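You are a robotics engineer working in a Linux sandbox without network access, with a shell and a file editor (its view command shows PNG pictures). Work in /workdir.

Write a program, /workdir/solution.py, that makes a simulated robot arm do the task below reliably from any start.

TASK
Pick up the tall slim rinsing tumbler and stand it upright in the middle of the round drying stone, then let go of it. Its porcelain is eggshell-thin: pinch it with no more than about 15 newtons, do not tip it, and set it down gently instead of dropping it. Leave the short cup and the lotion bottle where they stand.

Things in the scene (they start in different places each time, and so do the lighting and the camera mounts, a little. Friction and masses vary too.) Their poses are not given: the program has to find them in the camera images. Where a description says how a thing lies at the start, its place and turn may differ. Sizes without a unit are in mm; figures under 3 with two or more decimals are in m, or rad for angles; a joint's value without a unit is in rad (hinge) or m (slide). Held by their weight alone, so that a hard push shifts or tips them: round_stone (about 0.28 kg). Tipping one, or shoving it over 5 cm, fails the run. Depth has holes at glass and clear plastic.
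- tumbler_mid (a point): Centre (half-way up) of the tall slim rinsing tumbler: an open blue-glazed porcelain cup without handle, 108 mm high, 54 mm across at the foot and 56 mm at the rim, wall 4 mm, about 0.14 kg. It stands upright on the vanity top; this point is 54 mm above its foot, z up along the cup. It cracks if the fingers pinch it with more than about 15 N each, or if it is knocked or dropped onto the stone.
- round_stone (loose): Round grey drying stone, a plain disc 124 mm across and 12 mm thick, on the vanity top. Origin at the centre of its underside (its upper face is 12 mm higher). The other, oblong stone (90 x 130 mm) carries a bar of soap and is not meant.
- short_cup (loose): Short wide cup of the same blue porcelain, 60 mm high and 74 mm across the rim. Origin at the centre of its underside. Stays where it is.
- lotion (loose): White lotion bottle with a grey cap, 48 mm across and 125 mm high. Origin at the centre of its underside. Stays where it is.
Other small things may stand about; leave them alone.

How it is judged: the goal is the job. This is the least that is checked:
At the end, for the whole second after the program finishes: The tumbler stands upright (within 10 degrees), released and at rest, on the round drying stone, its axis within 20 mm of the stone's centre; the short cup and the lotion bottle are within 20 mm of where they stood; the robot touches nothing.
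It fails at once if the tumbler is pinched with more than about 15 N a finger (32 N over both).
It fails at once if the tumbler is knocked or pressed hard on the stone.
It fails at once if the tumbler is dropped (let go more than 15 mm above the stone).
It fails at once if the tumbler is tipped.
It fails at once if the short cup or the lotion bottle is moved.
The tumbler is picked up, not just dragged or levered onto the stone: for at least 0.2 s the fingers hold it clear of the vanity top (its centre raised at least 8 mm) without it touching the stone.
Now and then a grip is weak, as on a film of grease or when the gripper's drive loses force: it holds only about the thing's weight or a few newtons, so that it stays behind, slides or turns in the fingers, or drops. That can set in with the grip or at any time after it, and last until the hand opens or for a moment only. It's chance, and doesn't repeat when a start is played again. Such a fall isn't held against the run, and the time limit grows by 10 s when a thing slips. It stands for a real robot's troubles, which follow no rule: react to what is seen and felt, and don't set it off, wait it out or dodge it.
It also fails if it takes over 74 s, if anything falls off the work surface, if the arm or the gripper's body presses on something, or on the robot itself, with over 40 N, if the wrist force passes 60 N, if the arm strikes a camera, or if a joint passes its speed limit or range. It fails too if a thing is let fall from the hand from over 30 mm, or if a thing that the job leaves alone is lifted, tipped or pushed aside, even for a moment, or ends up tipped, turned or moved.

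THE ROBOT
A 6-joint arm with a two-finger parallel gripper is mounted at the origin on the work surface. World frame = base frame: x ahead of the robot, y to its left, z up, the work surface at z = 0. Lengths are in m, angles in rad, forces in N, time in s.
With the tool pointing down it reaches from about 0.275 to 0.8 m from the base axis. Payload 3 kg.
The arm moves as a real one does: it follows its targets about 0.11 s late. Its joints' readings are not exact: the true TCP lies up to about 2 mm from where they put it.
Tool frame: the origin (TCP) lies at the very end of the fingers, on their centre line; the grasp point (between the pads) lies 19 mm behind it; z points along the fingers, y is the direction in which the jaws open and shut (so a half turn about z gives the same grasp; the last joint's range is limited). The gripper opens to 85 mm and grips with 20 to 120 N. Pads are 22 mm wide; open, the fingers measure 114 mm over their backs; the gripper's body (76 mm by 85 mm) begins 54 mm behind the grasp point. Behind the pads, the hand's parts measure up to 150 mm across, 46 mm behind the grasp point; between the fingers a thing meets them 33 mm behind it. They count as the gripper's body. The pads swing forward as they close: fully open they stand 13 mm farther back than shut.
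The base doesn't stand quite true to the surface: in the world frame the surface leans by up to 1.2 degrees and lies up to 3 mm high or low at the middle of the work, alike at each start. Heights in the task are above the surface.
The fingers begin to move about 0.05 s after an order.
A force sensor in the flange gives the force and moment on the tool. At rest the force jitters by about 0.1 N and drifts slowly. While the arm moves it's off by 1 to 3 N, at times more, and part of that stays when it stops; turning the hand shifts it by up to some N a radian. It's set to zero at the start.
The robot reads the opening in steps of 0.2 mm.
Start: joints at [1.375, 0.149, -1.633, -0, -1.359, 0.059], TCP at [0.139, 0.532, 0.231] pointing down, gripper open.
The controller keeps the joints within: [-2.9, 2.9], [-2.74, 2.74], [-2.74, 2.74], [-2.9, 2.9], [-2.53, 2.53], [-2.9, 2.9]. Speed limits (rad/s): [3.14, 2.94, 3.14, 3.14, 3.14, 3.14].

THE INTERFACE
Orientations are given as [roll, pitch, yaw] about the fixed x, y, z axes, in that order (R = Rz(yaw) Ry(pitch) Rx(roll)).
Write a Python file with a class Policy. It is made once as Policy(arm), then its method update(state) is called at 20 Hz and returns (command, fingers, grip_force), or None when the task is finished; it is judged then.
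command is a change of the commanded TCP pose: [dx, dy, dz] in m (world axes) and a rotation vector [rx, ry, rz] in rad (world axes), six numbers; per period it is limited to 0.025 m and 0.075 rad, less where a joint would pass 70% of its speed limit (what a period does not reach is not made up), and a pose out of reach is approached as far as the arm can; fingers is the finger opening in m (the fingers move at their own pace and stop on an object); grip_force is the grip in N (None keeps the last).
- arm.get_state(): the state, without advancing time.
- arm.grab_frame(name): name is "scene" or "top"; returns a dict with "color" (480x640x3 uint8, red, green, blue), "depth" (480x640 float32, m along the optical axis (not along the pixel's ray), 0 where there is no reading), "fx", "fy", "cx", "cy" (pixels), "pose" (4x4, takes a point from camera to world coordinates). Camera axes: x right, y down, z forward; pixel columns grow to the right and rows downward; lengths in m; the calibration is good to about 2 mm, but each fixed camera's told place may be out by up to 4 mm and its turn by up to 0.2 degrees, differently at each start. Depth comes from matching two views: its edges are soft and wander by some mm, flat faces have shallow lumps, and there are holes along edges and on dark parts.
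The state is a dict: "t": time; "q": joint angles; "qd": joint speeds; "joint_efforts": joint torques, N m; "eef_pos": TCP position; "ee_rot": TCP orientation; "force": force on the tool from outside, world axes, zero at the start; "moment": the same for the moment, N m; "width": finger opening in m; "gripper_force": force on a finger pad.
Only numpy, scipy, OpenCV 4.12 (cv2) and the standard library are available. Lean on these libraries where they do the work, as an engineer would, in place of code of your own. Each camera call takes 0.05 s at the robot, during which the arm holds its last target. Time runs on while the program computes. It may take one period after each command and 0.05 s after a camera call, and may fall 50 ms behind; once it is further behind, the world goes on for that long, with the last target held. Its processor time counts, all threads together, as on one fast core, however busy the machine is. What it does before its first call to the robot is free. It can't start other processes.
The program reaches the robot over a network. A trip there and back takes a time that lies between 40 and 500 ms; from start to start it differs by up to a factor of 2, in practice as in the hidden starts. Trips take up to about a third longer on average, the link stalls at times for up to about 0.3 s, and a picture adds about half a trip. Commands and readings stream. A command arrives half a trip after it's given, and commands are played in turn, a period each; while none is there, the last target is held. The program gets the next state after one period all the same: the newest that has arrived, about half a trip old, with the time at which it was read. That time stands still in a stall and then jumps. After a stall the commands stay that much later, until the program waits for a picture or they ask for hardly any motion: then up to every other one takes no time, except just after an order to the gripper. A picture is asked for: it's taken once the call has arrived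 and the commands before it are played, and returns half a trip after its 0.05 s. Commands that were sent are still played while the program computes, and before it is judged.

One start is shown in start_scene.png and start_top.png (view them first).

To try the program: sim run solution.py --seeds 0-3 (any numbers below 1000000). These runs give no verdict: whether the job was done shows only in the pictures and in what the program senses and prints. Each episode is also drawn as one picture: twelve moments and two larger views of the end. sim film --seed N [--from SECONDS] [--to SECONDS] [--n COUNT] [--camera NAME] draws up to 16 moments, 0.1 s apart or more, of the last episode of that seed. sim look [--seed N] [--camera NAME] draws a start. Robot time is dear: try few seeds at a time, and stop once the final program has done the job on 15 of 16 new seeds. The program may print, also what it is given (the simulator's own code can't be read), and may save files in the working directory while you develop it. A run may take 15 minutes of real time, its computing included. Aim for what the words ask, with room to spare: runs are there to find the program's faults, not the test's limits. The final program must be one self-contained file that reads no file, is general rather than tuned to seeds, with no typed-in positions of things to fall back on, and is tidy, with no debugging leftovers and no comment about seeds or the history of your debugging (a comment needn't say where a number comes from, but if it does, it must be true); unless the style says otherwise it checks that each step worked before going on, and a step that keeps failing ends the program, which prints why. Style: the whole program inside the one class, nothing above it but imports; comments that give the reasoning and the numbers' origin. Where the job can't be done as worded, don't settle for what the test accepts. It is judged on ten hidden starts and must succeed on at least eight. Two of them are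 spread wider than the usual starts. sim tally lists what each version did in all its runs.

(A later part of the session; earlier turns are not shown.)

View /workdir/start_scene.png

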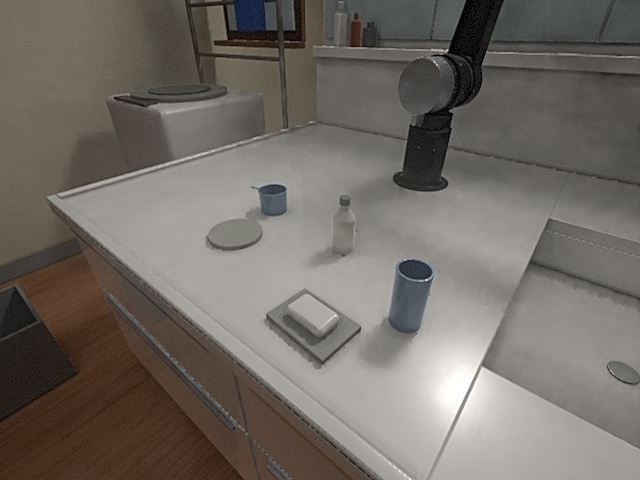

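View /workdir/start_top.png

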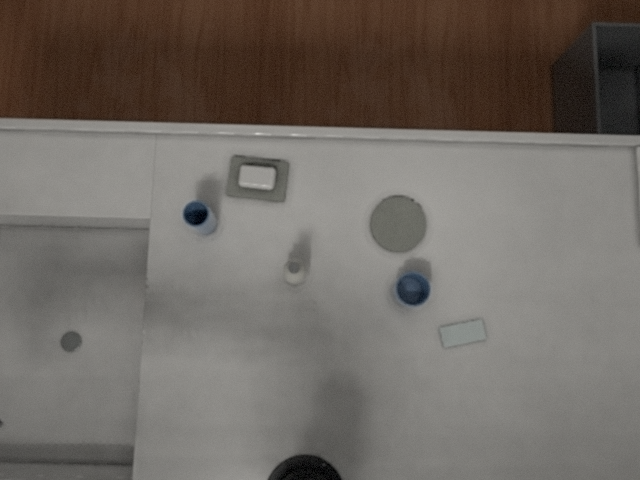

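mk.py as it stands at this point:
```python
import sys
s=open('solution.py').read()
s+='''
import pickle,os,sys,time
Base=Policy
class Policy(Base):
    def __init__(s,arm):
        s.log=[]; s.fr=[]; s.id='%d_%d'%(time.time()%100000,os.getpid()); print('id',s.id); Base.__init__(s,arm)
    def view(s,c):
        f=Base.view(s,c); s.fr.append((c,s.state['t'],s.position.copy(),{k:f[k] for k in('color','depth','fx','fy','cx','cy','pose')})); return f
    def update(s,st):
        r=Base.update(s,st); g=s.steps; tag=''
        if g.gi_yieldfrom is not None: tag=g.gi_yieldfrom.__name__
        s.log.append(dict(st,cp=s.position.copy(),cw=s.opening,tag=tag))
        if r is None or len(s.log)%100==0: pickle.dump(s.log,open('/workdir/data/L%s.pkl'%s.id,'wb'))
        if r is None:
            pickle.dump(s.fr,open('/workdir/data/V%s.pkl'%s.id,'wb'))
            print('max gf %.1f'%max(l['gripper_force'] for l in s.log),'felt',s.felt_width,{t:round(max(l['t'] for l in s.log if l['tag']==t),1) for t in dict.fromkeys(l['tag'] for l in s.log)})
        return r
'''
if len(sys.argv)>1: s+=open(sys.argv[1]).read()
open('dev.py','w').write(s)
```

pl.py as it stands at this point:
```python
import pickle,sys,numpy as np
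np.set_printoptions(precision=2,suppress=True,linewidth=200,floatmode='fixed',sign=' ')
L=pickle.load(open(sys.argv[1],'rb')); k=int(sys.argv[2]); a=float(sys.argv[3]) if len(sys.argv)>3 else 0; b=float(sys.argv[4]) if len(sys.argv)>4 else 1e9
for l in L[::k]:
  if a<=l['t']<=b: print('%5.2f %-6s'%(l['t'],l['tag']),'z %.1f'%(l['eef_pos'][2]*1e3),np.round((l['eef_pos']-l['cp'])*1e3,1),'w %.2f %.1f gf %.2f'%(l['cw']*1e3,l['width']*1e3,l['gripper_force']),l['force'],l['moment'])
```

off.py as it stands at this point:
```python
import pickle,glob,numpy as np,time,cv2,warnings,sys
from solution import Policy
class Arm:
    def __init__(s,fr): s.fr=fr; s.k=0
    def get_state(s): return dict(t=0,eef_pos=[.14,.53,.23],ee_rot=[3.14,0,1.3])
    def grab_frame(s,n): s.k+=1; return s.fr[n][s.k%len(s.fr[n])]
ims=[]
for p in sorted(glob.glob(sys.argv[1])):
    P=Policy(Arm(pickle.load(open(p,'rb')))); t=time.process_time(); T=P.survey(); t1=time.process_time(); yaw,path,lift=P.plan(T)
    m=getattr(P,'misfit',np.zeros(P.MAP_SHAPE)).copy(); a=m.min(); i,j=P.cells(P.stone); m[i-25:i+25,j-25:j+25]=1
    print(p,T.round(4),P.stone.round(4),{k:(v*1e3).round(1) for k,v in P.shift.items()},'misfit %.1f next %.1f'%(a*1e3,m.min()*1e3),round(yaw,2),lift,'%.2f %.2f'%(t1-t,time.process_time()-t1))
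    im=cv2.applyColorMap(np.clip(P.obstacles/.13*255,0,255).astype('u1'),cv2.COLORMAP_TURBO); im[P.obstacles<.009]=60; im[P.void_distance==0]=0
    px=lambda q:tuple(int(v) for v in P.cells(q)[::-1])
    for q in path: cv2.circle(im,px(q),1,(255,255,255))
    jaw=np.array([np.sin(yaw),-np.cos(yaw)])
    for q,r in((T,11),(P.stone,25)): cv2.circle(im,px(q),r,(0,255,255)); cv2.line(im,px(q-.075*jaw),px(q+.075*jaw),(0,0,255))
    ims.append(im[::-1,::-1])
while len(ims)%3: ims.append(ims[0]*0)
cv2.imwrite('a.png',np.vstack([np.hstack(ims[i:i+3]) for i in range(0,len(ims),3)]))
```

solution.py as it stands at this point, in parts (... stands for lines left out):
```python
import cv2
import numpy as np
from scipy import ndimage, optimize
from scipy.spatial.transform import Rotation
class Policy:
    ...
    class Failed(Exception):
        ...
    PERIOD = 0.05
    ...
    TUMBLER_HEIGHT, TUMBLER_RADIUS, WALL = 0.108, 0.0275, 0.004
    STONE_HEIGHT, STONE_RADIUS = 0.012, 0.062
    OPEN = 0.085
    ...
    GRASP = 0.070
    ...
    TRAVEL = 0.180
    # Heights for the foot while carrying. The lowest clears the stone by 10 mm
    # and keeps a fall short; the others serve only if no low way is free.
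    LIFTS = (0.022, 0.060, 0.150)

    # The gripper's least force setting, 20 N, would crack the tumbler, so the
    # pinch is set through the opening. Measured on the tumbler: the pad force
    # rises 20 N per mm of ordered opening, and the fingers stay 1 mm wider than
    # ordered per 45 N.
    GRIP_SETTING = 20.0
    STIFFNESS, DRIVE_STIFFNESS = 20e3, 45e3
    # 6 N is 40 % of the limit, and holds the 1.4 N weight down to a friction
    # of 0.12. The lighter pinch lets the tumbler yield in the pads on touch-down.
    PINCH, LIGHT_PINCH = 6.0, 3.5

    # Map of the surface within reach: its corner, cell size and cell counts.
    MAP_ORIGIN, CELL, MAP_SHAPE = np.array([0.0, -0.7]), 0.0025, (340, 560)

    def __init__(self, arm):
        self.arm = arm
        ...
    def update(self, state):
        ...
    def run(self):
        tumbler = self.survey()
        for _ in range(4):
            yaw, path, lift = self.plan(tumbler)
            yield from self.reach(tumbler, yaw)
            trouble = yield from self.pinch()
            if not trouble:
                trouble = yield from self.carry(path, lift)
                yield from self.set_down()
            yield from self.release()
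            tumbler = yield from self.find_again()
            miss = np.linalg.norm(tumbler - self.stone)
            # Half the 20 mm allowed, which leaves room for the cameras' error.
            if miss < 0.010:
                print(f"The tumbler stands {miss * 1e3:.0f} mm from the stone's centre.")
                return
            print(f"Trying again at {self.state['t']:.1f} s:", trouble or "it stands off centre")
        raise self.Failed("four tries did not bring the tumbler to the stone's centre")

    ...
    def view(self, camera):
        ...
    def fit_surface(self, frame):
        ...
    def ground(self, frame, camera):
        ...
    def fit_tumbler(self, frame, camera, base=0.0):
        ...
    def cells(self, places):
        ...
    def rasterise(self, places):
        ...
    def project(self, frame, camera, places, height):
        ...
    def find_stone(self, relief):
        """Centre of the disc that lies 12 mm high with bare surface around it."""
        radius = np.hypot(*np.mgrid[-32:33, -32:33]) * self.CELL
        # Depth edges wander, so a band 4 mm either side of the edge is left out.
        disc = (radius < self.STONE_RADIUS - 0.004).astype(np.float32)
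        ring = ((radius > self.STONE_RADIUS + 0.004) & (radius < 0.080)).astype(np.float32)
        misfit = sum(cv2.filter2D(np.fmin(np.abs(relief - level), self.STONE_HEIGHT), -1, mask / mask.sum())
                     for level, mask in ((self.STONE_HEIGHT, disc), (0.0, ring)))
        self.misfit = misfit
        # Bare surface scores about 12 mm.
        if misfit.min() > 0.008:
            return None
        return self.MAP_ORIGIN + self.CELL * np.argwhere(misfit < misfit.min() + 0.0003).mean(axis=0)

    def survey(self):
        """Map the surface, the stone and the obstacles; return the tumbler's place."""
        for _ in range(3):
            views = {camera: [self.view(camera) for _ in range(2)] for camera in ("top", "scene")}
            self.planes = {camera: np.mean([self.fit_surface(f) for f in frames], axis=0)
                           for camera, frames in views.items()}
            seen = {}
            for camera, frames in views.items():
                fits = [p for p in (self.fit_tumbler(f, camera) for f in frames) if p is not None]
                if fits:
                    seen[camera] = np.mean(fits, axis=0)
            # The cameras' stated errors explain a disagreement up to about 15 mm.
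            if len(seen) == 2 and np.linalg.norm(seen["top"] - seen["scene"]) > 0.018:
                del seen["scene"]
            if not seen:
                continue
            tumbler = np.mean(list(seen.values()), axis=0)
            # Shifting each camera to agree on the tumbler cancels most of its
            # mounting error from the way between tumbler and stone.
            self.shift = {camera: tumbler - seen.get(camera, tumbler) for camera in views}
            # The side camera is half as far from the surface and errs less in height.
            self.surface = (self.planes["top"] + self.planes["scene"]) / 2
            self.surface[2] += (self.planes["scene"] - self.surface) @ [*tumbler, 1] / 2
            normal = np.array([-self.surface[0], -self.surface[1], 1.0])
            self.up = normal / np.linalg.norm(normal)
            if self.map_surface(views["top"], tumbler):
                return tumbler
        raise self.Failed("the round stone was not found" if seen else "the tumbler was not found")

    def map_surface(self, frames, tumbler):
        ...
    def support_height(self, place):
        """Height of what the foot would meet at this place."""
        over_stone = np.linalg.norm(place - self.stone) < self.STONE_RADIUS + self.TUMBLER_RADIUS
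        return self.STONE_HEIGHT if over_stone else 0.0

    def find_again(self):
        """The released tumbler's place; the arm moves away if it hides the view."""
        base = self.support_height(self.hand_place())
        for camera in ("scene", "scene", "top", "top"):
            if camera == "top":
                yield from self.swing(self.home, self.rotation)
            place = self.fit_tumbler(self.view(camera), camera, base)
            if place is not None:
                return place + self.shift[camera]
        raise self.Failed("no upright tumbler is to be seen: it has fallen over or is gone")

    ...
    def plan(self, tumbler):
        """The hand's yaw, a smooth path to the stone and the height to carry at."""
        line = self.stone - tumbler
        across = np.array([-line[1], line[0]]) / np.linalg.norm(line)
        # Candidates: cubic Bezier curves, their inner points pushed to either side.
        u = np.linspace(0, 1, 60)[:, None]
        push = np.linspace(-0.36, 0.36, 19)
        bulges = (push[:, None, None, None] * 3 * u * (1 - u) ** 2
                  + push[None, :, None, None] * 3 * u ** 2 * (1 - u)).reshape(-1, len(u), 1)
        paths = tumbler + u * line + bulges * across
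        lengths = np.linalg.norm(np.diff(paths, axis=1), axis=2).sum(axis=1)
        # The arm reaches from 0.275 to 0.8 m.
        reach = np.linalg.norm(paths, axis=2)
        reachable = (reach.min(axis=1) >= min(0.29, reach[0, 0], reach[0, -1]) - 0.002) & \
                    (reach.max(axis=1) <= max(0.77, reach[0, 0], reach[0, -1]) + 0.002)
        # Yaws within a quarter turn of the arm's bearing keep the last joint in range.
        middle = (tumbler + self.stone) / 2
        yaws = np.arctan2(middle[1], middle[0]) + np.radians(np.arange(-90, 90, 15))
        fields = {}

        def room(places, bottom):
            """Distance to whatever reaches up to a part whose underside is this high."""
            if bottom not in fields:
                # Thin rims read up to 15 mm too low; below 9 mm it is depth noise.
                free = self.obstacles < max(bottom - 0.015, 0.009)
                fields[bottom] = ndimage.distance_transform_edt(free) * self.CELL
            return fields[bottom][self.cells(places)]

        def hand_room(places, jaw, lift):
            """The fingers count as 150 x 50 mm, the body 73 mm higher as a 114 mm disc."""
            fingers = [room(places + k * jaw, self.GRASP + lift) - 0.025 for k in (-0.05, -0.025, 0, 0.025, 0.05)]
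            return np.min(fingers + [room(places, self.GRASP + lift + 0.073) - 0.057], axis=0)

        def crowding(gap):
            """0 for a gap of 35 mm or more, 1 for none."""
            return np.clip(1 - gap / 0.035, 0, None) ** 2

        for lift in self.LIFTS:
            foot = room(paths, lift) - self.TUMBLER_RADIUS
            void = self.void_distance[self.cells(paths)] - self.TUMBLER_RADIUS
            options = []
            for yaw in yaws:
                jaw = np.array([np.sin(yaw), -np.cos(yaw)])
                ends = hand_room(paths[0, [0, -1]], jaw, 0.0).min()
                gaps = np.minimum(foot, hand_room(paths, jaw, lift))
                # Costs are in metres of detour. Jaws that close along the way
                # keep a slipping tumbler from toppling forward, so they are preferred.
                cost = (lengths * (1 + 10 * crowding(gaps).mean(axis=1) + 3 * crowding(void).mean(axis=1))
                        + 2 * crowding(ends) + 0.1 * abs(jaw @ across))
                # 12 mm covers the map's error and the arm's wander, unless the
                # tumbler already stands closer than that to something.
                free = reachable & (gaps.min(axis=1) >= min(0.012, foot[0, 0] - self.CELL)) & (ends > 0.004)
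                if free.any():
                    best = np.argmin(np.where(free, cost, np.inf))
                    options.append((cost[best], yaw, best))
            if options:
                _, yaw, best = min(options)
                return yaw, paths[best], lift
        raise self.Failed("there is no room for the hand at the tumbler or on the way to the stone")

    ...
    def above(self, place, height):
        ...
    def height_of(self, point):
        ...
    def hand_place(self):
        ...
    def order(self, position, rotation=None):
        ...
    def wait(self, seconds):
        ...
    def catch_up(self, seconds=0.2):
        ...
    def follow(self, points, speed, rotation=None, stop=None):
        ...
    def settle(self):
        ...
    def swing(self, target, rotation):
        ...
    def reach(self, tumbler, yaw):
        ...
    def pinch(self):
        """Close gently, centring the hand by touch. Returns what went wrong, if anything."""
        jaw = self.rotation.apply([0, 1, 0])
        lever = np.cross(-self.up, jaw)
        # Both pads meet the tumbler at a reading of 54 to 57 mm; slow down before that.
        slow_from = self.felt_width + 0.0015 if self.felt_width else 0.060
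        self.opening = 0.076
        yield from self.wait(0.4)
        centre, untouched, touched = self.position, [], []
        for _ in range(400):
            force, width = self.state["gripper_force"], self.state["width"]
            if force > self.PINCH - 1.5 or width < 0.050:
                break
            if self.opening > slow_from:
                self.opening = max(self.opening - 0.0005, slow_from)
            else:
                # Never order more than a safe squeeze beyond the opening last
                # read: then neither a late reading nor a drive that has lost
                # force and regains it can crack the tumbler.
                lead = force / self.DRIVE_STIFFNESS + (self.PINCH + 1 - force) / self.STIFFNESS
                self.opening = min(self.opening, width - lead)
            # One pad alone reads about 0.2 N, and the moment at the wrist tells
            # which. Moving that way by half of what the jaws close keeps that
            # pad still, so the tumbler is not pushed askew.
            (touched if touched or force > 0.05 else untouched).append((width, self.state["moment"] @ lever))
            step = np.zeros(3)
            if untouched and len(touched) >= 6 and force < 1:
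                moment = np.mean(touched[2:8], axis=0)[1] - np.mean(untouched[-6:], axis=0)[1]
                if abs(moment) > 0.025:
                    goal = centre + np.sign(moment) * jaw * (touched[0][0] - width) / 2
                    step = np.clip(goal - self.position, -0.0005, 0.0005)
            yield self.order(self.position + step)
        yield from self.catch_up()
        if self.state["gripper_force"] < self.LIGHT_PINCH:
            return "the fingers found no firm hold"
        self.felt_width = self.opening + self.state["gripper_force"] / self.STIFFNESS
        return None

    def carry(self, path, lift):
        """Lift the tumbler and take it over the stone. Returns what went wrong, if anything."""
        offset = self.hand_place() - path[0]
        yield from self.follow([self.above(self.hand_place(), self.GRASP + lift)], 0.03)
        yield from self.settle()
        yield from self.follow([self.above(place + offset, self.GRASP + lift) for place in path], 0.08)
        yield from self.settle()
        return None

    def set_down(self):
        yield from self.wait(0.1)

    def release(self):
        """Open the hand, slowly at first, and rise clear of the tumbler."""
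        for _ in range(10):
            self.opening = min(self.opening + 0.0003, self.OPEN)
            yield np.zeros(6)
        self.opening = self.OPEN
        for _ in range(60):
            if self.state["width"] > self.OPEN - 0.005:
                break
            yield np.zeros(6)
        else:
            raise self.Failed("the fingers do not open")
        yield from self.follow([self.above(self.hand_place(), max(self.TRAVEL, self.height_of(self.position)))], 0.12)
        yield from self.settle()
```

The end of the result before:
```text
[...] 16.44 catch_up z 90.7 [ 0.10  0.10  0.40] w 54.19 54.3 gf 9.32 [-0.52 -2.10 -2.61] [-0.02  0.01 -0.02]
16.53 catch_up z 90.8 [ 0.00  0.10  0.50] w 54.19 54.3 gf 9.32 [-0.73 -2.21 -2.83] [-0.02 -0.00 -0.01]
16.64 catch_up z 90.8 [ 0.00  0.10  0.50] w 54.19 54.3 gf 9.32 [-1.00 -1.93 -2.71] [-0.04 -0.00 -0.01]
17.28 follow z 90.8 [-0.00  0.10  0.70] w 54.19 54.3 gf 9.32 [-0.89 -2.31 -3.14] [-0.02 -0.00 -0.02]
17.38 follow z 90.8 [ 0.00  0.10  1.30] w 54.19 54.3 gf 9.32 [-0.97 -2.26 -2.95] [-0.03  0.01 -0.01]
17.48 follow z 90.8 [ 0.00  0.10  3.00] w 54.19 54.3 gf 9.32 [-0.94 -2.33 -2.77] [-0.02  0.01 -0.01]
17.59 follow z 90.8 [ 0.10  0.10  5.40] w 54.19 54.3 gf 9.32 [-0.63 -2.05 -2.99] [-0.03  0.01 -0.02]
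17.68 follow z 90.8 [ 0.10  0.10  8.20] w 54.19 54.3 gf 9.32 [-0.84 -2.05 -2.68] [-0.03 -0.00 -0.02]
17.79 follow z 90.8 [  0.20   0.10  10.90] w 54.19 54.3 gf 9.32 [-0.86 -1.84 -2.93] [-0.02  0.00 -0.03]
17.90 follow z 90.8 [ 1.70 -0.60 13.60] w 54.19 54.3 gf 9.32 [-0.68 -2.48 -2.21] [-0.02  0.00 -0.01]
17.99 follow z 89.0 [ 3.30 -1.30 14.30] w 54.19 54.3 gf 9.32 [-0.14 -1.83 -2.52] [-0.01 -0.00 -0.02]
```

```bash
cd /workdir; python3 - <<'E'
s=open('solution.py').read()
def rep(a,b):
    global s
    assert s.count(a)==1,a
    s=s.replace(a,b)
i=s.index("    def carry("); j=s.index("    def release(")
s=s[:i]+'''    def carry(self, path, rests, lift):
        """Lift the tumbler and take it over the stone. Returns what went wrong, if anything."""
        firm = self.state["gripper_force"]

        def slipping():
            # Measured: the pad force falls 1.5 % per mm that the tumbler slides
            # toward the fingertips, and is otherwise steady. 8 % is about 5 mm,
            # half the clearance over the stone. A failing drive shows here too.
            return self.state["gripper_force"] < 0.92 * firm

        def nearest():
            return np.linalg.norm(path - self.hand_place(), axis=1).argmin()

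        # Centring by touch has corrected the cameras, for the stone as well.
        path = path + self.hand_place() - path[0]
        points = np.array([self.above(place, self.GRASP + lift) for place in path])
        # Slow enough that a tumbler that has slid down is not dragged far
        # before the news has crossed the link and the arm has stopped.
        for first, last, speed in ((0, 1, 0.03), (1, len(path), 0.06)):
            while True:
                stopped = yield from self.follow(points[max(first, nearest()):last], speed, stop=slipping)
                if not stopped:
                    yield from self.settle()
                yield from self.catch_up()
                if slipping():
                    # Go to the closest spot where the tumbler can stand, so
                    # not on the stone's edge or on another thing.
                    here, spots = nearest(), np.flatnonzero(rests)
                    spot = spots[np.abs(spots - here).argmin()]
                    if spot != here:
                        yield from self.follow(points[np.linspace(here, spot, abs(spot - here) + 1, dtype=int)], 0.04)
                        yield from self.settle()
                    return f"the tumbler slipped (pad force {self.state['gripper_force']:.1f} N, was {firm:.1f} N)"
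                if not stopped:
                    break
        return None

    def set_down(self):
        """Lower the tumbler until what is under it takes its weight."""
        if self.state["gripper_force"] < 0.3:
            return  # The fingers carry nothing any more.
        # The arm is stiff and hears of the touch late. With a light pinch the
        # tumbler yields in the pads instead of being pressed. Opening sheds at
        # most 45 N per mm (measured), so these steps do not overshoot.
        for _ in range(4):
            excess = self.state["gripper_force"] - self.LIGHT_PINCH
            if excess < 1:
                break
            self.opening += excess / self.DRIVE_STIFFNESS
            yield from self.catch_up()
        place = self.hand_place()
        expected = self.hold_height + self.support_height(place)
        hanging = []

        def touching(threshold=2.2):
            # The 1.4 N weight and then some, against a sensor that wanders by
            # up to 1 N in slow motion. The newest readings are kept out of the
            # reference, as they may hold the start of the touch.
            hanging.append(self.state["force"] @ self.up)
            return len(hanging) > 8 and np.mean(hanging[-2:]) - np.median(hanging[:-6]) > threshold

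        # The expected height is good to about 3 mm: creep from 4 mm above it.
        # At 7 mm below it the tumbler stands, even if a weak grip hid the touch.
        for height, speed in ((expected + 0.015, 0.04), (expected + 0.004, 0.012), (expected - 0.007, 0.002)):
            while self.height_of(self.position) > height + 0.0005:
                if (yield from self.follow([self.above(place, height)], speed, stop=touching)):
                    yield from self.catch_up(0.1)
                    # A touch stays when the arm stands still; a jolt does not.
                    if touching(1.2):
                        return
        yield from self.catch_up()

'''+s[j:]
rep('''        for _ in range(10):
            self.opening = min(self.opening + 0.0003, self.OPEN)
            yield np.zeros(6)
        self.opening = self.OPEN
''','''        step = 0.0002
        while self.opening < self.OPEN:
            self.opening, step = min(self.opening + step, self.OPEN), step + 0.0001
            yield np.zeros(6)
''')
rep('''yaw, path, lift = self.plan(tumbler)''','''yaw, path, rests, lift = self.plan(tumbler)''')
rep('''self.carry(path, lift)''','''self.carry(path, rests, lift)''')
rep('''        self.misfit = misfit
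''','')
rep('''        over_stone = np.linalg.norm(place - self.stone) < self.STONE_RADIUS + self.TUMBLER_RADIUS
        return self.STONE_HEIGHT if over_stone else 0.0''','''        return self.STONE_HEIGHT if np.linalg.norm(place - self.stone) < self.STONE_RADIUS else 0.0''')
rep('''"""The hand's yaw, a smooth path to the stone and the height to carry at."""''','''"""Choose the hand's yaw, a smooth path to the stone and the height to carry at.

        Also marks the points of the path where the tumbler could be put down.
        """''')
rep('''gaps = np.minimum(foot, hand_room(paths, jaw, lift))''','''# On a low way there must be room to put the tumbler down anywhere.
                gaps = np.minimum(foot, hand_room(paths, jaw, lift - self.LIFTS[0]))''')
rep('''                    options.append((cost[best], yaw, best))
            if options:
                _, yaw, best = min(options)
                return yaw, paths[best], lift
''','''                    options.append((cost[best], yaw, jaw, paths[best]))
            if options:
                _, yaw, jaw, path = min(options, key=lambda option: option[0])
                # Off the stone the whole foot must be clear of it; on it, 20 mm
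                # between the axis and the edge is a safe stand.
                to_edge = np.linalg.norm(path - self.stone, axis=1) - self.STONE_RADIUS
                rests = (((to_edge < -0.020) | (to_edge > self.TUMBLER_RADIUS + 0.008))
                         & (room(path, 0.0) > self.TUMBLER_RADIUS + 0.005) & (hand_room(path, jaw, 0.0) > 0.004)
                         & (self.void_distance[self.cells(path)] > self.TUMBLER_RADIUS))
                rests[[0, -1]] = True
                return yaw, path, rests, lift
''')
rep('''        self.felt_width = self.opening + self.state["gripper_force"] / self.STIFFNESS
''','''        self.felt_width = self.opening + self.state["gripper_force"] / self.STIFFNESS
        self.hold_height = self.height_of(self.state["eef_pos"]) - self.support_height(self.hand_place())
''')
rep("rises 20 N per mm","rises about 23 N per mm"); rep("= 20e3, 45e3","= 23e3, 45e3")
rep('''    # 6 N is 40 % of the limit, and holds the 1.4 N weight down to a friction
    # of 0.12. The lighter pinch lets the tumbler yield in the pads on touch-down.
''','''    # 6 N holds the 1.4 N weight down to a friction of 0.12, and stays under
    # 10 N with the 0.2 mm steps of the reading. The light pinch is for setting down.
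''')
rep('''        for camera in ("scene", "scene", "top", "top"):
            if camera == "top":
''','''        for camera in ["scene"] * 2 * self.seen_from_side + ["top"] * 2:
            if camera == "top":
''')
rep('''            # The side camera is half''','''            self.seen_from_side = "scene" in seen
            # The side camera is half''')
open('solution.py','w').write(s)
E
sed -i 's/yaw,path,lift=/yaw,path,rests,lift=/' off.py; python3 mk.py; sim run dev.py --seeds 0-3
```

```text
seed 0: ran (30.9 s, 0.32 s of it while the program computed)
  peaks (forces smoothed over 0.04 s; joint_speed as a share of its limit): {'wrist_N': 7.93, 'joint_speed': 0.17}
  printed:
    id 24515_8679
    The tumbler stands 1 mm from the stone's centre.
    max gf 5.8 felt 0.05619715066541272 {'reach': 5.9, 'pinch': 12.2, 'carry': 19.4, 'set_down': 25.5, 'release': 29.1, '': 29.1}
seed 1: ran (31.95 s, 0.31 s of it while the program computed)
  peaks (forces smoothed over 0.04 s; joint_speed as a share of its limit): {'wrist_N': 8.37, 'joint_speed': 0.18}
  printed:
    id 24515_8681
    The tumbler stands 2 mm from the stone's centre.
    max gf 6.5 felt 0.056791728576279205 {'reach': 7.8, 'pinch': 14.2, 'carry': 20.1, 'set_down': 26.8, 'release': 30.1, '': 30.1}
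seed 2: ran (32.64 s, 0.32 s of it while the program computed)
  peaks (forces smoothed over 0.04 s; joint_speed as a share of its limit): {'wrist_N': 8.26, 'joint_speed': 0.17}
  printed:
    id 24515_8683
    The tumbler stands 0 mm from the stone's centre.
    max gf 5.8 felt 0.05462414171064019 {'reach': 6.6, 'pinch': 14.3, 'carry': 21.5, 'set_down': 27.5, 'release': 30.6, '': 30.9}
seed 3: ran (29.79 s, 0.28 s of it while the program computed)
  peaks (forces smoothed over 0.04 s; joint_speed as a share of its limit): {'wrist_N': 7.59, 'joint_speed': 0.18}
  printed:
    id 24515_8685
    The tumbler stands 1 mm from the stone's centre.
    max gf 8.9 felt 0.05460266635393754 {'reach': 7.2, 'pinch': 14.3, 'carry': 19.9, 'set_down': 25.0, 'release': 28.1, '': 28.1}
seed 0 drawn, picture: /workdir/pics/film_13_0.png
seed 1 drawn, picture: /workdir/pics/film_13_1.png
seed 2 drawn, picture: /workdir/pics/film_13_2.png
seed 3 drawn, picture: /workdir/pics/film_13_3.png
4 run
```

View /workdir/pics/film_13_1.png

```bash
cd /workdir; python3 pl.py data/L24515_8681.pkl 2 20.5 28; python3 pl.py data/L24515_8679.pkl 4 11 27; sim tally
```

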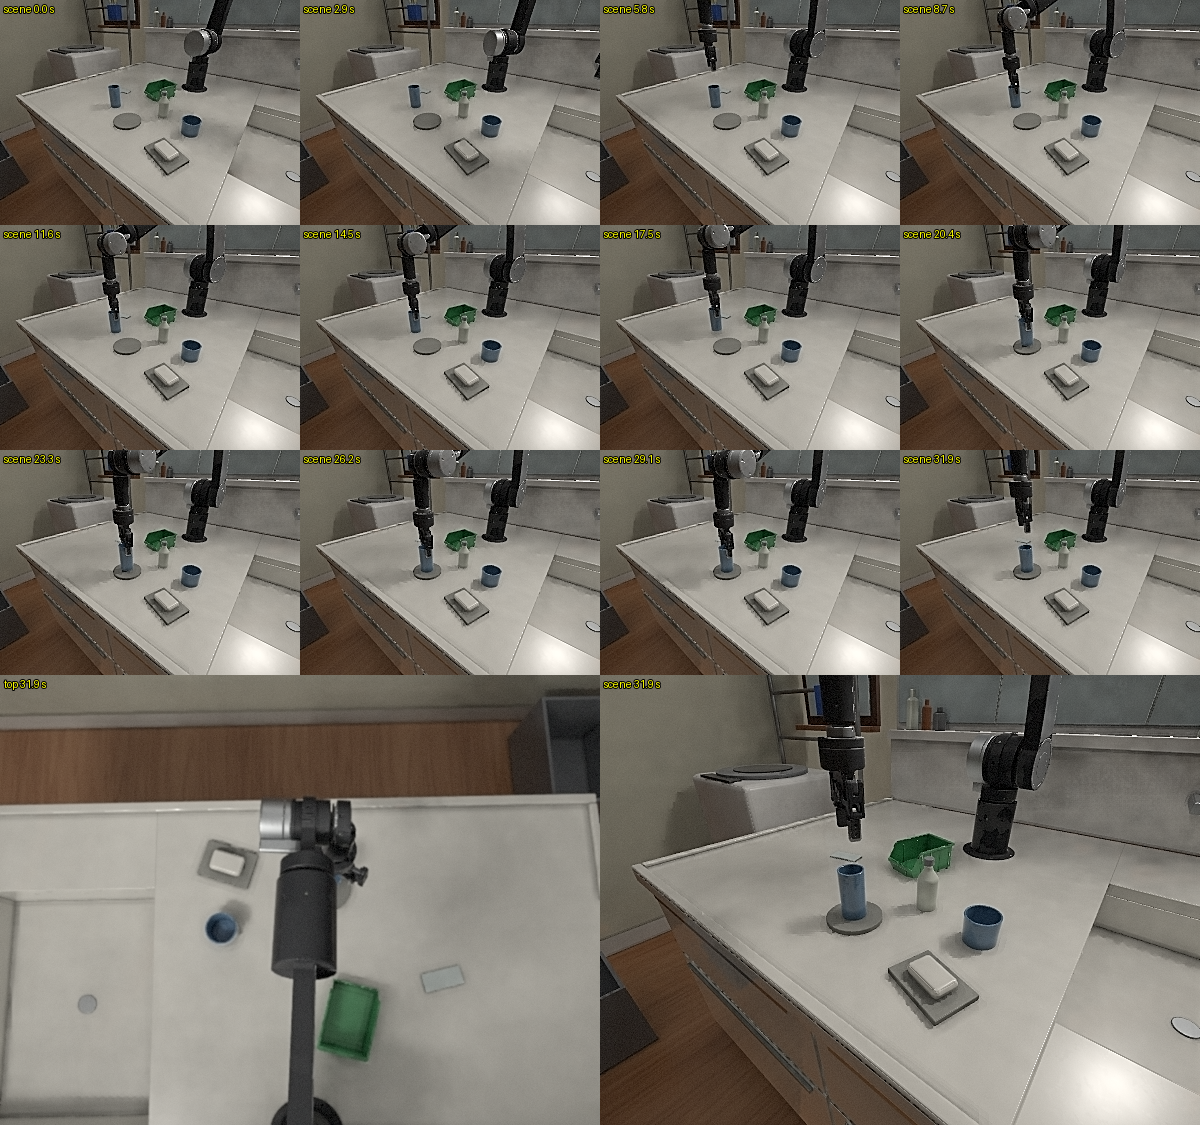

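```text
20.62 set_down z 88.9 [ 0.00  0.50  0.50] w 56.59 56.5 gf 6.46 [-5.58  1.25 -1.51] [-0.00  0.03 -0.05]
20.72 set_down z 88.9 [ 0.00  0.50  0.50] w 56.65 56.5 gf 6.46 [-5.39  1.26 -1.71] [ 0.01  0.03 -0.05]
21.20 set_down z 88.9 [ 0.00  0.50  0.50] w 56.65 56.5 gf 6.46 [-5.28  1.40 -1.45] [ 0.01  0.03 -0.05]
21.30 set_down z 88.9 [ 0.00  0.50  0.50] w 56.70 56.5 gf 6.46 [-5.51  1.24 -1.53] [ 0.01  0.02 -0.05]
21.78 set_down z 88.9 [ 0.00  0.50  0.50] w 56.70 56.7 gf 5.49 [-5.41  1.33 -1.68] [ 0.01  0.02 -0.05]
21.88 set_down z 88.9 [ 0.00  0.50  0.50] w 56.72 56.7 gf 5.49 [-5.30  1.18 -1.59] [ 0.02  0.03 -0.06]
22.36 set_down z 88.9 [ 0.00  0.50  0.50] w 56.72 56.7 gf 4.60 [-5.25  1.26 -1.30] [ 0.00  0.02 -0.05]
22.45 set_down z 88.9 [ 0.00  0.50  0.50] w 56.72 56.7 gf 4.60 [-5.32  1.21 -1.69] [ 0.00  0.03 -0.05]
22.90 set_down z 88.9 [ 0.00  0.50  0.60] w 56.72 56.7 gf 4.14 [-5.27  1.36 -1.40] [ 0.01  0.03 -0.05]
22.99 set_down z 88.9 [ 0.00  0.50  1.10] w 56.72 56.7 gf 4.14 [-5.33  1.32 -1.51] [ 0.01  0.04 -0.05]
23.12 set_down z 88.9 [ 0.00  0.50  2.00] w 56.72 56.7 gf 4.14 [-5.14  1.26 -1.30] [ 0.01  0.02 -0.06]
23.22 set_down z 88.9 [ 0.10  0.50  3.10] w 56.72 56.7 gf 4.14 [-5.16  1.16 -1.51] [ 0.00  0.03 -0.05]
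23.32 set_down z 88.9 [ 0.10  0.50  4.30] w 56.72 56.7 gf 4.14 [-5.39  1.21 -1.61] [-0.00  0.02 -0.05]
23.42 set_down z 88.8 [ 0.10  0.50  5.20] w 56.72 56.7 gf 4.14 [-5.01  1.51 -0.96] [ 0.01  0.01 -0.05]
23.51 set_down z 87.9 [-0.20  0.50  5.00] w 56.72 56.7 gf 4.14 [-5.05  1.88 -0.92] [ 0.01  0.00 -0.04]
23.62 set_down z 86.8 [-0.50  0.50  4.20] w 56.72 56.7 gf 4.14 [-5.19  1.69 -0.92] [ 0.00  0.04 -0.04]
23.73 set_down z 86.0 [ 0.70  0.40  3.40] w 56.72 56.7 gf 4.14 [-5.34  1.73 -1.44] [-0.00  0.00 -0.03]
23.82 set_down z 85.4 [ 1.30  0.40  2.80] w 56.72 56.7 gf 4.14 [-4.89  1.47 -0.76] [ 0.00  0.02 -0.04]
23.91 set_down z 85.0 [ 1.70  0.40  2.50] w 56.72 56.7 gf 4.14 [-4.89  1.78 -1.38] [ 0.01  0.03 -0.04]
24.02 set_down z 84.9 [ 2.00  0.30  2.50] w 56.72 56.7 gf 4.14 [-4.98  2.11 -1.53] [ 0.01  0.02 -0.04]
24.12 set_down z 84.6 [ 1.90  0.30  2.40] w 56.72 56.7 gf 4.14 [-4.68  1.89 -1.37] [ 0.02  0.02 -0.03]
24.21 set_down z 83.9 [ 1.00  0.40  1.90] w 56.72 56.7 gf 4.14 [-5.18  2.07 -0.99] [ 0.01  0.03 -0.02]
24.32 set_down z 83.4 [ 0.50  0.40  1.60] w 56.72 56.7 gf 4.14 [-5.35  1.76 -0.87] [ 0.01  0.02 -0.02]
24.43 set_down z 83.2 [ 0.40  0.40  1.60] w 56.72 56.7 gf 4.14 [-5.20  2.15 -1.01] [ 0.01  0.03 -0.04]
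24.52 set_down z 83.1 [ 0.30  0.40  1.70] w 56.72 56.7 gf 4.14 [-5.24  2.54 -1.17] [ 0.01  0.03 -0.04]
24.62 set_down z 83.0 [ 0.30  0.40  1.80] w 56.72 56.7 gf 4.14 [-5.23  2.49 -1.14] [ 0.00  0.01 -0.03]
24.73 set_down z 82.4 [ 0.20  0.40  1.40] w 56.72 56.7 gf 4.14 [-5.14  2.43 -0.59] [-0.00  0.02 -0.03]
24.81 set_down z 81.9 [ 0.00  0.40  1.10] w 56.72 56.7 gf 4.14 [-4.94  2.16 -0.71] [ 0.00  0.02 -0.04]
24.91 set_down z 81.7 [-0.00  0.40  1.10] w 56.72 56.7 gf 4.14 [-5.03  1.78 -0.83] [-0.00  0.01 -0.04]
25.00 set_down z 81.7 [ 0.10  0.40  1.20] w 56.72 56.7 gf 4.14 [-4.85  1.78 -0.73] [ 0.00  0.01 -0.04]
25.11 set_down z 81.5 [ 0.10  0.30  1.30] w 56.72 56.7 gf 4.14 [-4.60  2.27 -0.71] [ 0.02  0.01 -0.02]
25.22 set_down z 81.4 [ 0.10 -0.00  1.40] w 56.72 56.7 gf 4.14 [-4.85  2.44 -0.40] [ 0.00  0.02 -0.04]
25.32 set_down z 81.2 [ 0.10 -0.00  1.40] w 56.72 56.7 gf 4.14 [-4.61  2.37 -0.27] [-0.01  0.00 -0.03]
25.43 set_down z 81.0 [ 0.10 -0.00  1.40] w 56.72 56.7 gf 4.14 [-5.10  2.34 -0.39] [-0.00  0.02 -0.04]
25.52 set_down z 80.8 [ 0.10 -0.00  1.40] w 56.72 56.7 gf 4.14 [-5.02  2.31 -0.77] [-0.00  0.01 -0.03]
25.62 set_down z 80.6 [ 0.10 -0.00  1.40] w 56.72 56.7 gf 4.14 [-4.77  2.30 -0.91] [ 0.00  0.01 -0.03]
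25.73 set_down z 80.4 [ 0.10 -0.00  1.40] w 56.72 56.7 gf 4.14 [-4.37  2.38 -0.68] [-0.01  0.01 -0.03]
25.81 set_down z 80.2 [ 0.10 -0.00  1.40] w 56.72 56.7 gf 4.14 [-4.75  2.49 -0.66] [ 0.01  0.00 -0.03]
25.93 set_down z 80.0 [ 0.10 -0.00  1.40] w 56.72 56.7 gf 4.14 [-4.33  2.63 -0.89] [ 0.01  0.02 -0.03]
26.02 set_down z 79.8 [ 0.10 -0.00  1.40] w 56.72 56.7 gf 4.14 [-4.56  2.20 -1.04] [ 0.01  0.01 -0.02]
26.12 set_down z 79.6 [ 0.10 -0.00  1.40] w 56.72 56.7 gf 4.14 [-4.64  2.10 -1.13] [ 0.00  0.01 -0.05]
26.22 set_down z 79.4 [ 0.10 -0.00  1.40] w 56.72 56.7 gf 4.14 [-4.67  2.21 -1.19] [-0.00  0.01 -0.04]
26.32 set_down z 79.2 [ 0.10 -0.00  1.40] w 56.72 56.7 gf 4.14 [-4.35  1.97 -1.11] [ 0.01  0.02 -0.02]
26.42 set_down z 79.0 [ 0.10 -0.00  1.40] w 56.72 56.7 gf 4.14 [-4.88  1.75 -1.32] [ 0.00  0.02 -0.04]
26.52 set_down z 78.8 [ 0.10 -0.00  1.40] w 56.72 56.7 gf 4.14 [-4.53  1.87 -1.34] [ 0.02  0.02 -0.04]
26.62 set_down z 78.6 [ 0.10 -0.00  1.40] w 56.72 56.7 gf 4.14 [-4.81  1.85 -1.16] [ 0.01  0.02 -0.04]
26.73 set_down z 78.4 [ 0.10 -0.00  1.40] w 56.72 56.7 gf 4.16 [-4.60  1.52 -0.38] [-0.01 -0.01 -0.04]
26.80 set_down z 78.4 [ 0.20 -0.10  1.40] w 56.72 56.7 gf 4.17 [-5.16  0.74  1.47] [-0.10  0.05 -0.06]
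26.80 release z 78.4 [ 0.20 -0.10  1.40] w 56.92 56.7 gf 4.17 [-5.16  0.74  1.47] [-0.10  0.05 -0.06]
27.39 release z 78.3 [ 0.30 -0.10  1.30] w 57.62 56.7 gf 4.33 [-6.79  0.68  8.02] [-0.15  0.35 -0.05]
27.48 release z 78.3 [ 0.30 -0.10  1.30] w 58.72 56.7 gf 4.33 [-6.61  0.69  8.13] [-0.16  0.36 -0.06]
27.59 release z 78.2 [ 0.30 -0.10  1.30] w 60.22 56.9 gf 1.73 [-5.77  0.56  3.19] [-0.14  0.18 -0.05]
27.69 release z 78.2 [ 0.50 -0.10  1.20] w 62.12 57.5 gf 0.01 [-4.78  1.59  0.32] [ 0.01  0.02 -0.04]
27.76 release z 78.2 [ 0.80 -0.10  1.20] w 64.42 58.0 gf 0.00 [-4.93  1.55  0.62] [ 0.00 -0.01 -0.04]
27.89 release z 77.2 [ 0.10 -0.00  0.20] w 67.12 60.1 gf 0.00 [-4.55  2.44 -0.40] [ 0.01  0.02 -0.02]
28.00 release z 76.8 [-0.30 -0.00 -0.20] w 70.22 61.9 gf 0.00 [-4.92  2.32  0.19] [-0.00  0.01 -0.02]
11.14 pinch  z 74.3 [ 0.10  0.30  0.60] w 56.43 56.7 gf 0.03 [ 2.95 -1.87  0.08] [-0.07 -0.11 -0.03]
11.36 pinch  z 74.3 [ 0.10  0.30  0.60] w 56.43 56.7 gf 0.03 [ 3.06 -1.58 -0.12] [-0.06 -0.12 -0.02]
11.53 pinch  z 74.3 [ 0.10  0.30  0.60] w 56.06 56.4 gf 0.41 [ 3.20 -1.87  0.82] [-0.10 -0.15 -0.03]
11.75 pinch  z 74.3 [ 0.10  0.40  0.60] w 55.95 56.2 gf 3.88 [ 3.04 -2.58  3.89] [-0.20 -0.09 -0.05]
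11.96 pinch  z 74.3 [ 0.10  0.40  0.60] w 55.95 56.2 gf 4.01 [ 3.14 -2.32  3.96] [-0.18 -0.08 -0.05]
12.15 pinch  z 74.3 [ 0.10  0.40  0.60] w 55.95 56.0 gf 5.68 [ 2.92 -2.30  5.22] [-0.20 -0.05 -0.05]
12.71 carry  z 74.3 [ 0.10  0.40  0.30] w 55.95 56.0 gf 5.68 [ 3.00 -2.20  5.28] [-0.20 -0.04 -0.04]
12.92 carry  z 74.3 [ 0.00  0.50 -3.10] w 55.95 56.0 gf 5.68 [ 2.82 -2.34  5.15] [-0.19 -0.04 -0.05]
13.11 carry  z 74.3 [-0.10  0.50 -8.90] w 55.95 56.0 gf 5.68 [ 3.00 -2.20  5.11] [-0.19 -0.05 -0.05]
13.32 carry  z 74.3 [ -0.40   0.40 -14.70] w 55.95 56.0 gf 5.63 [ 4.34 -1.24  4.92] [ 0.03 -0.37 -0.02]
13.52 carry  z 77.4 [ -3.50  -1.30 -16.70] w 55.95 56.0 gf 5.83 [ 2.46 -0.98 -1.44] [-0.06 -0.09 -0.01]
13.72 carry  z 88.1 [-1.70 -0.10 -7.60] w 55.95 56.0 gf 5.83 [ 3.06 -1.49 -2.09] [-0.07 -0.15 -0.02]
13.93 carry  z 94.5 [-0.50  0.60 -1.10] w 55.95 56.0 gf 5.83 [ 2.24 -2.01 -1.24] [-0.08 -0.08 -0.01]
14.11 carry  z 95.9 [-0.40  0.80  0.20] w 55.95 56.0 gf 5.83 [ 2.28 -1.23 -1.54] [-0.06 -0.10 -0.03]
14.67 carry  z 96.1 [-1.90  3.60  0.50] w 55.95 56.0 gf 5.83 [ 2.35 -1.77 -1.55] [-0.07 -0.10 -0.01]
14.87 carry  z 96.1 [-7.00 12.50  0.70] w 55.95 56.0 gf 5.83 [ 2.20 -1.58 -1.89] [-0.08 -0.10 -0.02]
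15.08 carry  z 96.4 [-10.90  19.60   1.10] w 55.95 56.0 gf 5.83 [ 2.04 -0.98 -1.29] [-0.05 -0.08 -0.02]
15.25 carry  z 96.9 [-11.90  21.70   1.90] w 55.95 56.0 gf 5.83 [ 2.96 -1.35 -1.57] [-0.07 -0.11 -0.02]
15.48 carry  z 98.2 [-10.00  19.40   3.30] w 55.95 56.0 gf 5.83 [ 1.68 -1.53 -0.88] [-0.06 -0.07 -0.01]
15.67 carry  z 98.5 [-10.30  20.30   3.90] w 55.95 56.0 gf 5.83 [ 3.48 -1.37 -2.14] [-0.07 -0.13 -0.01]
15.85 carry  z 96.2 [-11.50  20.90   1.80] w 55.95 56.0 gf 5.83 [ 1.98 -1.50 -1.18] [-0.06 -0.08 -0.02]
16.06 carry  z 95.3 [-11.50  20.50   1.10] w 55.95 56.0 gf 5.83 [ 3.05 -1.55 -1.70] [-0.05 -0.11 -0.02]
16.27 carry  z 95.0 [-11.30  20.10   0.90] w 55.95 56.0 gf 5.83 [ 2.80 -1.87 -1.09] [-0.04 -0.09 -0.03]
16.40 carry  z 94.8 [-13.30  23.60   0.90] w 55.95 56.0 gf 5.83 [ 1.97 -1.93 -1.86] [-0.06 -0.09 -0.02]
16.68 carry  z 94.5 [-11.50  20.30   0.90] w 55.95 56.0 gf 5.83 [ 2.52 -1.38 -1.35] [-0.06 -0.10 -0.02]
16.86 carry  z 94.4 [-12.40  22.10   1.00] w 55.95 56.0 gf 5.83 [ 3.10 -1.44 -1.21] [-0.04 -0.11 -0.02]
17.06 carry  z 94.2 [-12.40  22.00   0.90] w 55.95 56.0 gf 5.83 [ 3.12 -0.98 -1.08] [-0.01 -0.11 -0.03]
17.27 carry  z 94.0 [-11.80  20.80   1.00] w 55.95 56.0 gf 5.83 [ 3.61 -2.02 -1.52] [-0.09 -0.13 -0.02]
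17.48 carry  z 93.8 [-11.50  20.50   1.00] w 55.95 56.0 gf 5.83 [ 2.55 -2.07 -2.31] [-0.09 -0.09 -0.02]
17.67 carry  z 93.6 [-12.10  21.40   1.00] w 55.95 56.0 gf 5.83 [ 1.84 -1.67 -1.39] [-0.07 -0.09 -0.01]
17.86 carry  z 93.4 [-12.30  21.90   1.00] w 55.95 56.0 gf 5.83 [ 2.90 -0.99 -2.27] [-0.06 -0.10 -0.02]
18.07 carry  z 93.2 [-11.90  21.10   0.90] w 55.95 56.0 gf 5.83 [ 2.90 -0.72 -1.37] [-0.04 -0.11 -0.03]
18.27 carry  z 93.0 [-11.90  21.20   0.90] w 55.95 56.0 gf 5.83 [ 3.22 -1.58 -1.78] [-0.06 -0.12 -0.02]
18.48 carry  z 92.8 [-11.50  20.40   1.00] w 55.95 56.0 gf 5.83 [ 3.09 -1.79 -1.67] [-0.06 -0.13 -0.04]
18.67 carry  z 92.6 [-11.70  20.70   1.00] w 55.95 56.0 gf 5.83 [ 2.26 -1.35 -2.28] [-0.06 -0.09 -0.02]
18.87 carry  z 92.4 [-8.20 14.70  0.80] w 55.95 56.0 gf 5.83 [ 3.14 -2.01 -1.39] [-0.08 -0.13 -0.02]
19.07 carry  z 92.1 [-2.60  5.00  0.60] w 55.95 56.0 gf 5.83 [ 2.82 -2.34 -1.69] [-0.08 -0.13 -0.01]
19.28 carry  z 91.9 [-0.10  0.40  0.40] w 55.95 56.0 gf 5.83 [ 2.54 -1.27 -1.78] [-0.06 -0.12 -0.03]
19.82 set_down z 92.0 [ 0.10 -0.20  0.50] w 56.00 56.0 gf 5.83 [ 2.30 -1.41 -1.38] [-0.05 -0.08 -0.02]
20.35 set_down z 92.0 [ 0.10 -0.20  0.50] w 56.05 56.0 gf 5.83 [ 2.50 -1.35 -1.33] [-0.05 -0.10 -0.03]
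20.92 set_down z 92.0 [ 0.10 -0.20  0.50] w 56.09 56.0 gf 5.31 [ 2.23 -1.17 -1.30] [-0.06 -0.10 -0.01]
21.45 set_down z 92.0 [ 0.10 -0.20  0.50] w 56.12 56.2 gf 4.52 [ 2.74 -1.41 -1.24] [-0.05 -0.10 -0.01]
21.98 set_down z 92.0 [ 0.10 -0.20  0.50] w 56.12 56.2 gf 4.10 [ 2.48 -1.25 -1.20] [-0.05 -0.10 -0.02]
22.15 set_down z 92.0 [ 0.10 -0.20  1.50] w 56.12 56.2 gf 4.10 [ 2.21 -1.13 -1.38] [-0.05 -0.10 -0.02]
22.38 set_down z 92.0 [ 0.10 -0.20  3.70] w 56.12 56.2 gf 4.10 [ 2.57 -1.41 -1.30] [-0.05 -0.10 -0.02]
22.59 set_down z 92.0 [ 0.20 -0.20  5.50] w 56.12 56.2 gf 4.10 [ 2.66 -1.22 -1.06] [-0.05 -0.10 -0.01]
22.78 set_down z 91.1 [-0.10 -0.30  4.90] w 56.12 56.2 gf 4.10 [ 3.13 -1.40 -1.56] [-0.05 -0.12 -0.03]
22.98 set_down z 89.2 [ 0.70 -0.10  3.10] w 56.12 56.2 gf 4.10 [ 2.96 -1.98 -0.98] [-0.09 -0.13 -0.02]
23.19 set_down z 88.5 [ 1.70  0.00  2.60] w 56.12 56.2 gf 4.10 [ 2.30 -2.21 -1.26] [-0.08 -0.08 -0.01]
23.38 set_down z 88.4 [ 1.90  0.00  2.90] w 56.12 56.2 gf 4.10 [ 2.56 -2.01 -1.06] [-0.08 -0.10 -0.03]
23.59 set_down z 87.0 [ 0.60 -0.20  1.90] w 56.12 56.2 gf 4.10 [ 3.53 -2.31 -1.14] [-0.09 -0.13 -0.04]
23.77 set_down z 86.5 [ 0.40 -0.20  1.80] w 56.12 56.2 gf 4.10 [ 2.73 -2.23 -1.36] [-0.09 -0.10 -0.02]
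23.98 set_down z 85.3 [ 0.10 -0.30  1.00] w 56.12 56.2 gf 4.10 [ 2.80 -1.85 -1.74] [-0.07 -0.11 -0.02]
24.06 set_down z 85.2 [ 0.10 -0.30  1.40] w 56.12 56.2 gf 4.10 [ 3.00 -1.97 -2.13] [-0.08 -0.11 -0.02]
24.38 set_down z 85.1 [ 0.20 -0.30  1.60] w 56.12 56.2 gf 4.10 [ 3.24 -2.35 -1.89] [-0.09 -0.12 -0.02]
24.59 set_down z 84.9 [ 0.30 -0.20  1.80] w 56.12 56.2 gf 4.10 [ 3.34 -1.60 -1.09] [-0.06 -0.12 -0.03]
24.77 set_down z 83.6 [-0.00  0.20  1.00] w 56.12 56.2 gf 4.10 [ 1.96 -1.57 -1.49] [-0.05 -0.08 -0.02]
24.98 set_down z 83.4 [ 0.10  0.20  1.10] w 56.12 56.2 gf 4.10 [ 2.51 -1.73 -1.34] [-0.05 -0.08 -0.02]
25.18 set_down z 83.3 [ 0.10  0.20  1.40] w 56.12 56.2 gf 4.10 [ 2.36 -1.73 -1.52] [-0.06 -0.09 -0.02]
25.38 set_down z 83.1 [ 0.20  0.20  1.70] w 56.12 56.2 gf 4.10 [ 2.54 -1.70 -1.44] [-0.05 -0.10 -0.01]
25.58 release z 82.6 [ 0.10  0.20  1.20] w 56.32 56.2 gf 4.34 [ 1.13 -1.57  7.68] [-0.05  0.19 -0.02]
26.12 release z 82.6 [ 0.10  0.20  1.20] w 58.12 56.2 gf 4.34 [ 0.95 -1.67  7.96] [-0.03  0.18 -0.02]
26.32 release z 82.2 [ 0.50  0.20  0.80] w 61.52 56.9 gf 0.00 [ 2.17 -2.10 -0.26] [-0.09 -0.09 -0.02]
26.52 release z 81.7 [ 0.40  0.20  0.40] w 66.52 59.5 gf 0.00 [ 2.14 -2.08 -0.13] [-0.09 -0.08 -0.01]
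26.73 release z 81.2 [-0.30  0.10 -0.20] w 73.12 63.6 gf 0.00 [ 2.35 -2.28 -0.56] [-0.09 -0.10 -0.01]
26.92 release z 81.2 [-0.30  0.10 -0.20] w 81.32 69.0 gf 0.00 [ 2.34 -2.48 -0.67] [-0.10 -0.10 -0.01]
version 1, rec.py: 6 runs, on seeds 0-5; peak wrist force 0 N, highest fall 0 mm, largest shift of a thing to be left alone 0 mm
version 2, exp.py: 1 runs, on seeds 0; peak wrist force 29 N, highest fall 0 mm, largest shift of a thing to be left alone 0 mm
version 3, exp2.py: 1 runs, on seeds 3; peak wrist force 1 N, highest fall 0 mm, largest shift of a thing to be left alone 0 mm
version 4, dev.py: 1 runs, on seeds 3; peak wrist force 6 N, highest fall 0 mm, largest shift of a thing to be left alone 0 mm
version 5, dev.py: 4 runs, on seeds 0-3; peak wrist force 8 N, highest fall 0 mm, largest shift of a thing to be left alone 0 mm
The program as it stands hasn't run.
```

```bash
cd /workdir; python3 - <<'E'
s=open('solution.py').read()
def rep(a,b):
    global s
    assert s.count(a)==1,a
    s=s.replace(a,b)
rep("PINCH, LIGHT_PINCH = 6.0, 3.5","PINCH, LIGHT_PINCH = 6.0, 2.6")
rep('''if self.state["gripper_force"] < self.LIGHT_PINCH:''','''if self.state["gripper_force"] < self.PINCH / 2:''')
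rep('''        # tumbler yields in the pads instead of being pressed. Opening sheds at
        # most 45 N per mm (measured), so these steps do not overshoot.
        for _ in range(4):
            excess = self.state["gripper_force"] - self.LIGHT_PINCH
            if excess < 1:
                break
            self.opening += excess / self.DRIVE_STIFFNESS
''','''        # tumbler yields in the pads instead of being pressed. Measured: opening
        # takes up about 0.1 mm of slack and then sheds at most 45 N per mm, so
        # these steps do not overshoot.
        for slack in (0.00006, 0, 0, 0):
            excess = self.state["gripper_force"] - self.LIGHT_PINCH
            if excess < 0.7:
                break
            self.opening += slack + excess / self.DRIVE_STIFFNESS
''')
rep('''        def touching(threshold=2.2):
            # The 1.4 N weight and then some, against a sensor that wanders by
            # up to 1 N in slow motion. The newest readings are kept out of the
            # reference, as they may hold the start of the touch.
            hanging.append(self.state["force"] @ self.up)
            return len(hanging) > 8 and np.mean(hanging[-2:]) - np.median(hanging[:-6]) > threshold
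''','''        def touching(threshold=2.2):
            # The 1.4 N weight and then some, against a sensor that wanders by
            # about 1 N in slow motion. The newest readings are kept out of the
            # reference, as they may hold the start of the touch.
            hanging.append(self.state["force"] @ self.up)
            return len(hanging) > 8 and hanging[-1] - np.median(hanging[-36:-6]) > threshold
''')
rep("touching(1.2)","touching(1.6)")
open('solution.py','w').write(s)
E
cat > x2.txt <<'E'
Logged=Policy
class Policy(Logged):
    fault=0
    def update(s,st):
        r=Logged.update(s,st)
        if r is None: return r
        mode=os.getpid()//2%4
        if s.fault==0 and s.log[-1]['tag']=='carry':
            d=np.linalg.norm(s.hand_place()-s.stone)
            if d<(9,.135,.088,.070)[mode]: s.fault=1; print('fault',mode,st['t'],d)
        if s.fault==1:
            if s.opening>.062: s.fault=2
            return r[0],r[1]+.00045,r[2]
        return r
E
python3 mk.py x2.txt; sim run dev.py --seeds 6-9
```

```text
seed 6: ran (67.67 s, 0.52 s of it while the program computed)
  peaks (forces smoothed over 0.04 s; joint_speed as a share of its limit): {'wrist_N': 11.83, 'joint_speed': 0.18}
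  printed:
    id 24571_12631
    fault 3 19.35 0.06919689793743916
    Trying again at 24.3 s: the tumbler slipped (pad force 0.1 N, was 5.4 N)
    Trying again at 44.5 s: the tumbler slipped (pad force 7.1 N, was 8.0 N)
    The tumbler stands 1 mm from the stone's centre.
    max gf 8.5 felt 0.05456460257331553 {'reach': 47.0, 'pinch': 53.2, 'carry': 56.8, 'release': 65.8, 'set_down': 62.5, '': 65.8}
seed 7: ran (56.88 s, 0.38 s of it while the program computed)
  peaks (forces smoothed over 0.04 s; joint_speed as a share of its limit): {'wrist_N': 6.71, 'joint_speed': 0.18}
  printed:
    id 24571_12632
    fault 0 15.0917 0.4460306976135266
    Trying again at 25.7 s: the tumbler slipped (pad force 0.6 N, was 6.6 N)
    The tumbler stands 1 mm from the stone's centre.
    max gf 7.8 felt 0.05477710462296117 {'reach': 28.3, 'pinch': 33.5, 'carry': 45.7, 'set_down': 51.8, 'release': 55.0, '': 55.1}
seed 8: ran (50.58 s, 0.42 s of it while the program computed)
  peaks (forces smoothed over 0.04 s; joint_speed as a share of its limit): {'wrist_N': 7.68, 'joint_speed': 0.19}
  printed:
    id 24571_12633
    fault 0 15.1833 0.24906571409059786
    Trying again at 24.8 s: the tumbler slipped (pad force 0.3 N, was 5.6 N)
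    The tumbler stands 3 mm from the stone's centre.
    max gf 5.8 felt 0.055570280848687086 {'reach': 27.6, 'pinch': 32.0, 'carry': 39.1, 'set_down': 45.6, 'release': 48.7, '': 48.8}
seed 9: ran (48.75 s, 0.42 s of it while the program computed)
  peaks (forces smoothed over 0.04 s; joint_speed as a share of its limit): {'wrist_N': 8.32, 'joint_speed': 0.18}
  printed:
    id 24571_12634
    fault 1 13.8 0.13300758532562634
    Trying again at 26.4 s: the tumbler slipped (pad force 0.5 N, was 5.6 N)
    The tumbler stands 0 mm from the stone's centre.
    max gf 5.8 felt 0.056865631347482945 {'reach': 28.9, 'pinch': 33.2, 'carry': 38.2, 'set_down': 43.9, 'release': 46.9, '': 47.0}
seed 6 drawn, picture: /workdir/pics/film_17_6.png
seed 7 drawn, picture: /workdir/pics/film_17_7.png
seed 8 drawn, picture: /workdir/pics/film_17_8.png
seed 9 drawn, picture: /workdir/pics/film_17_9.png
4 run
```

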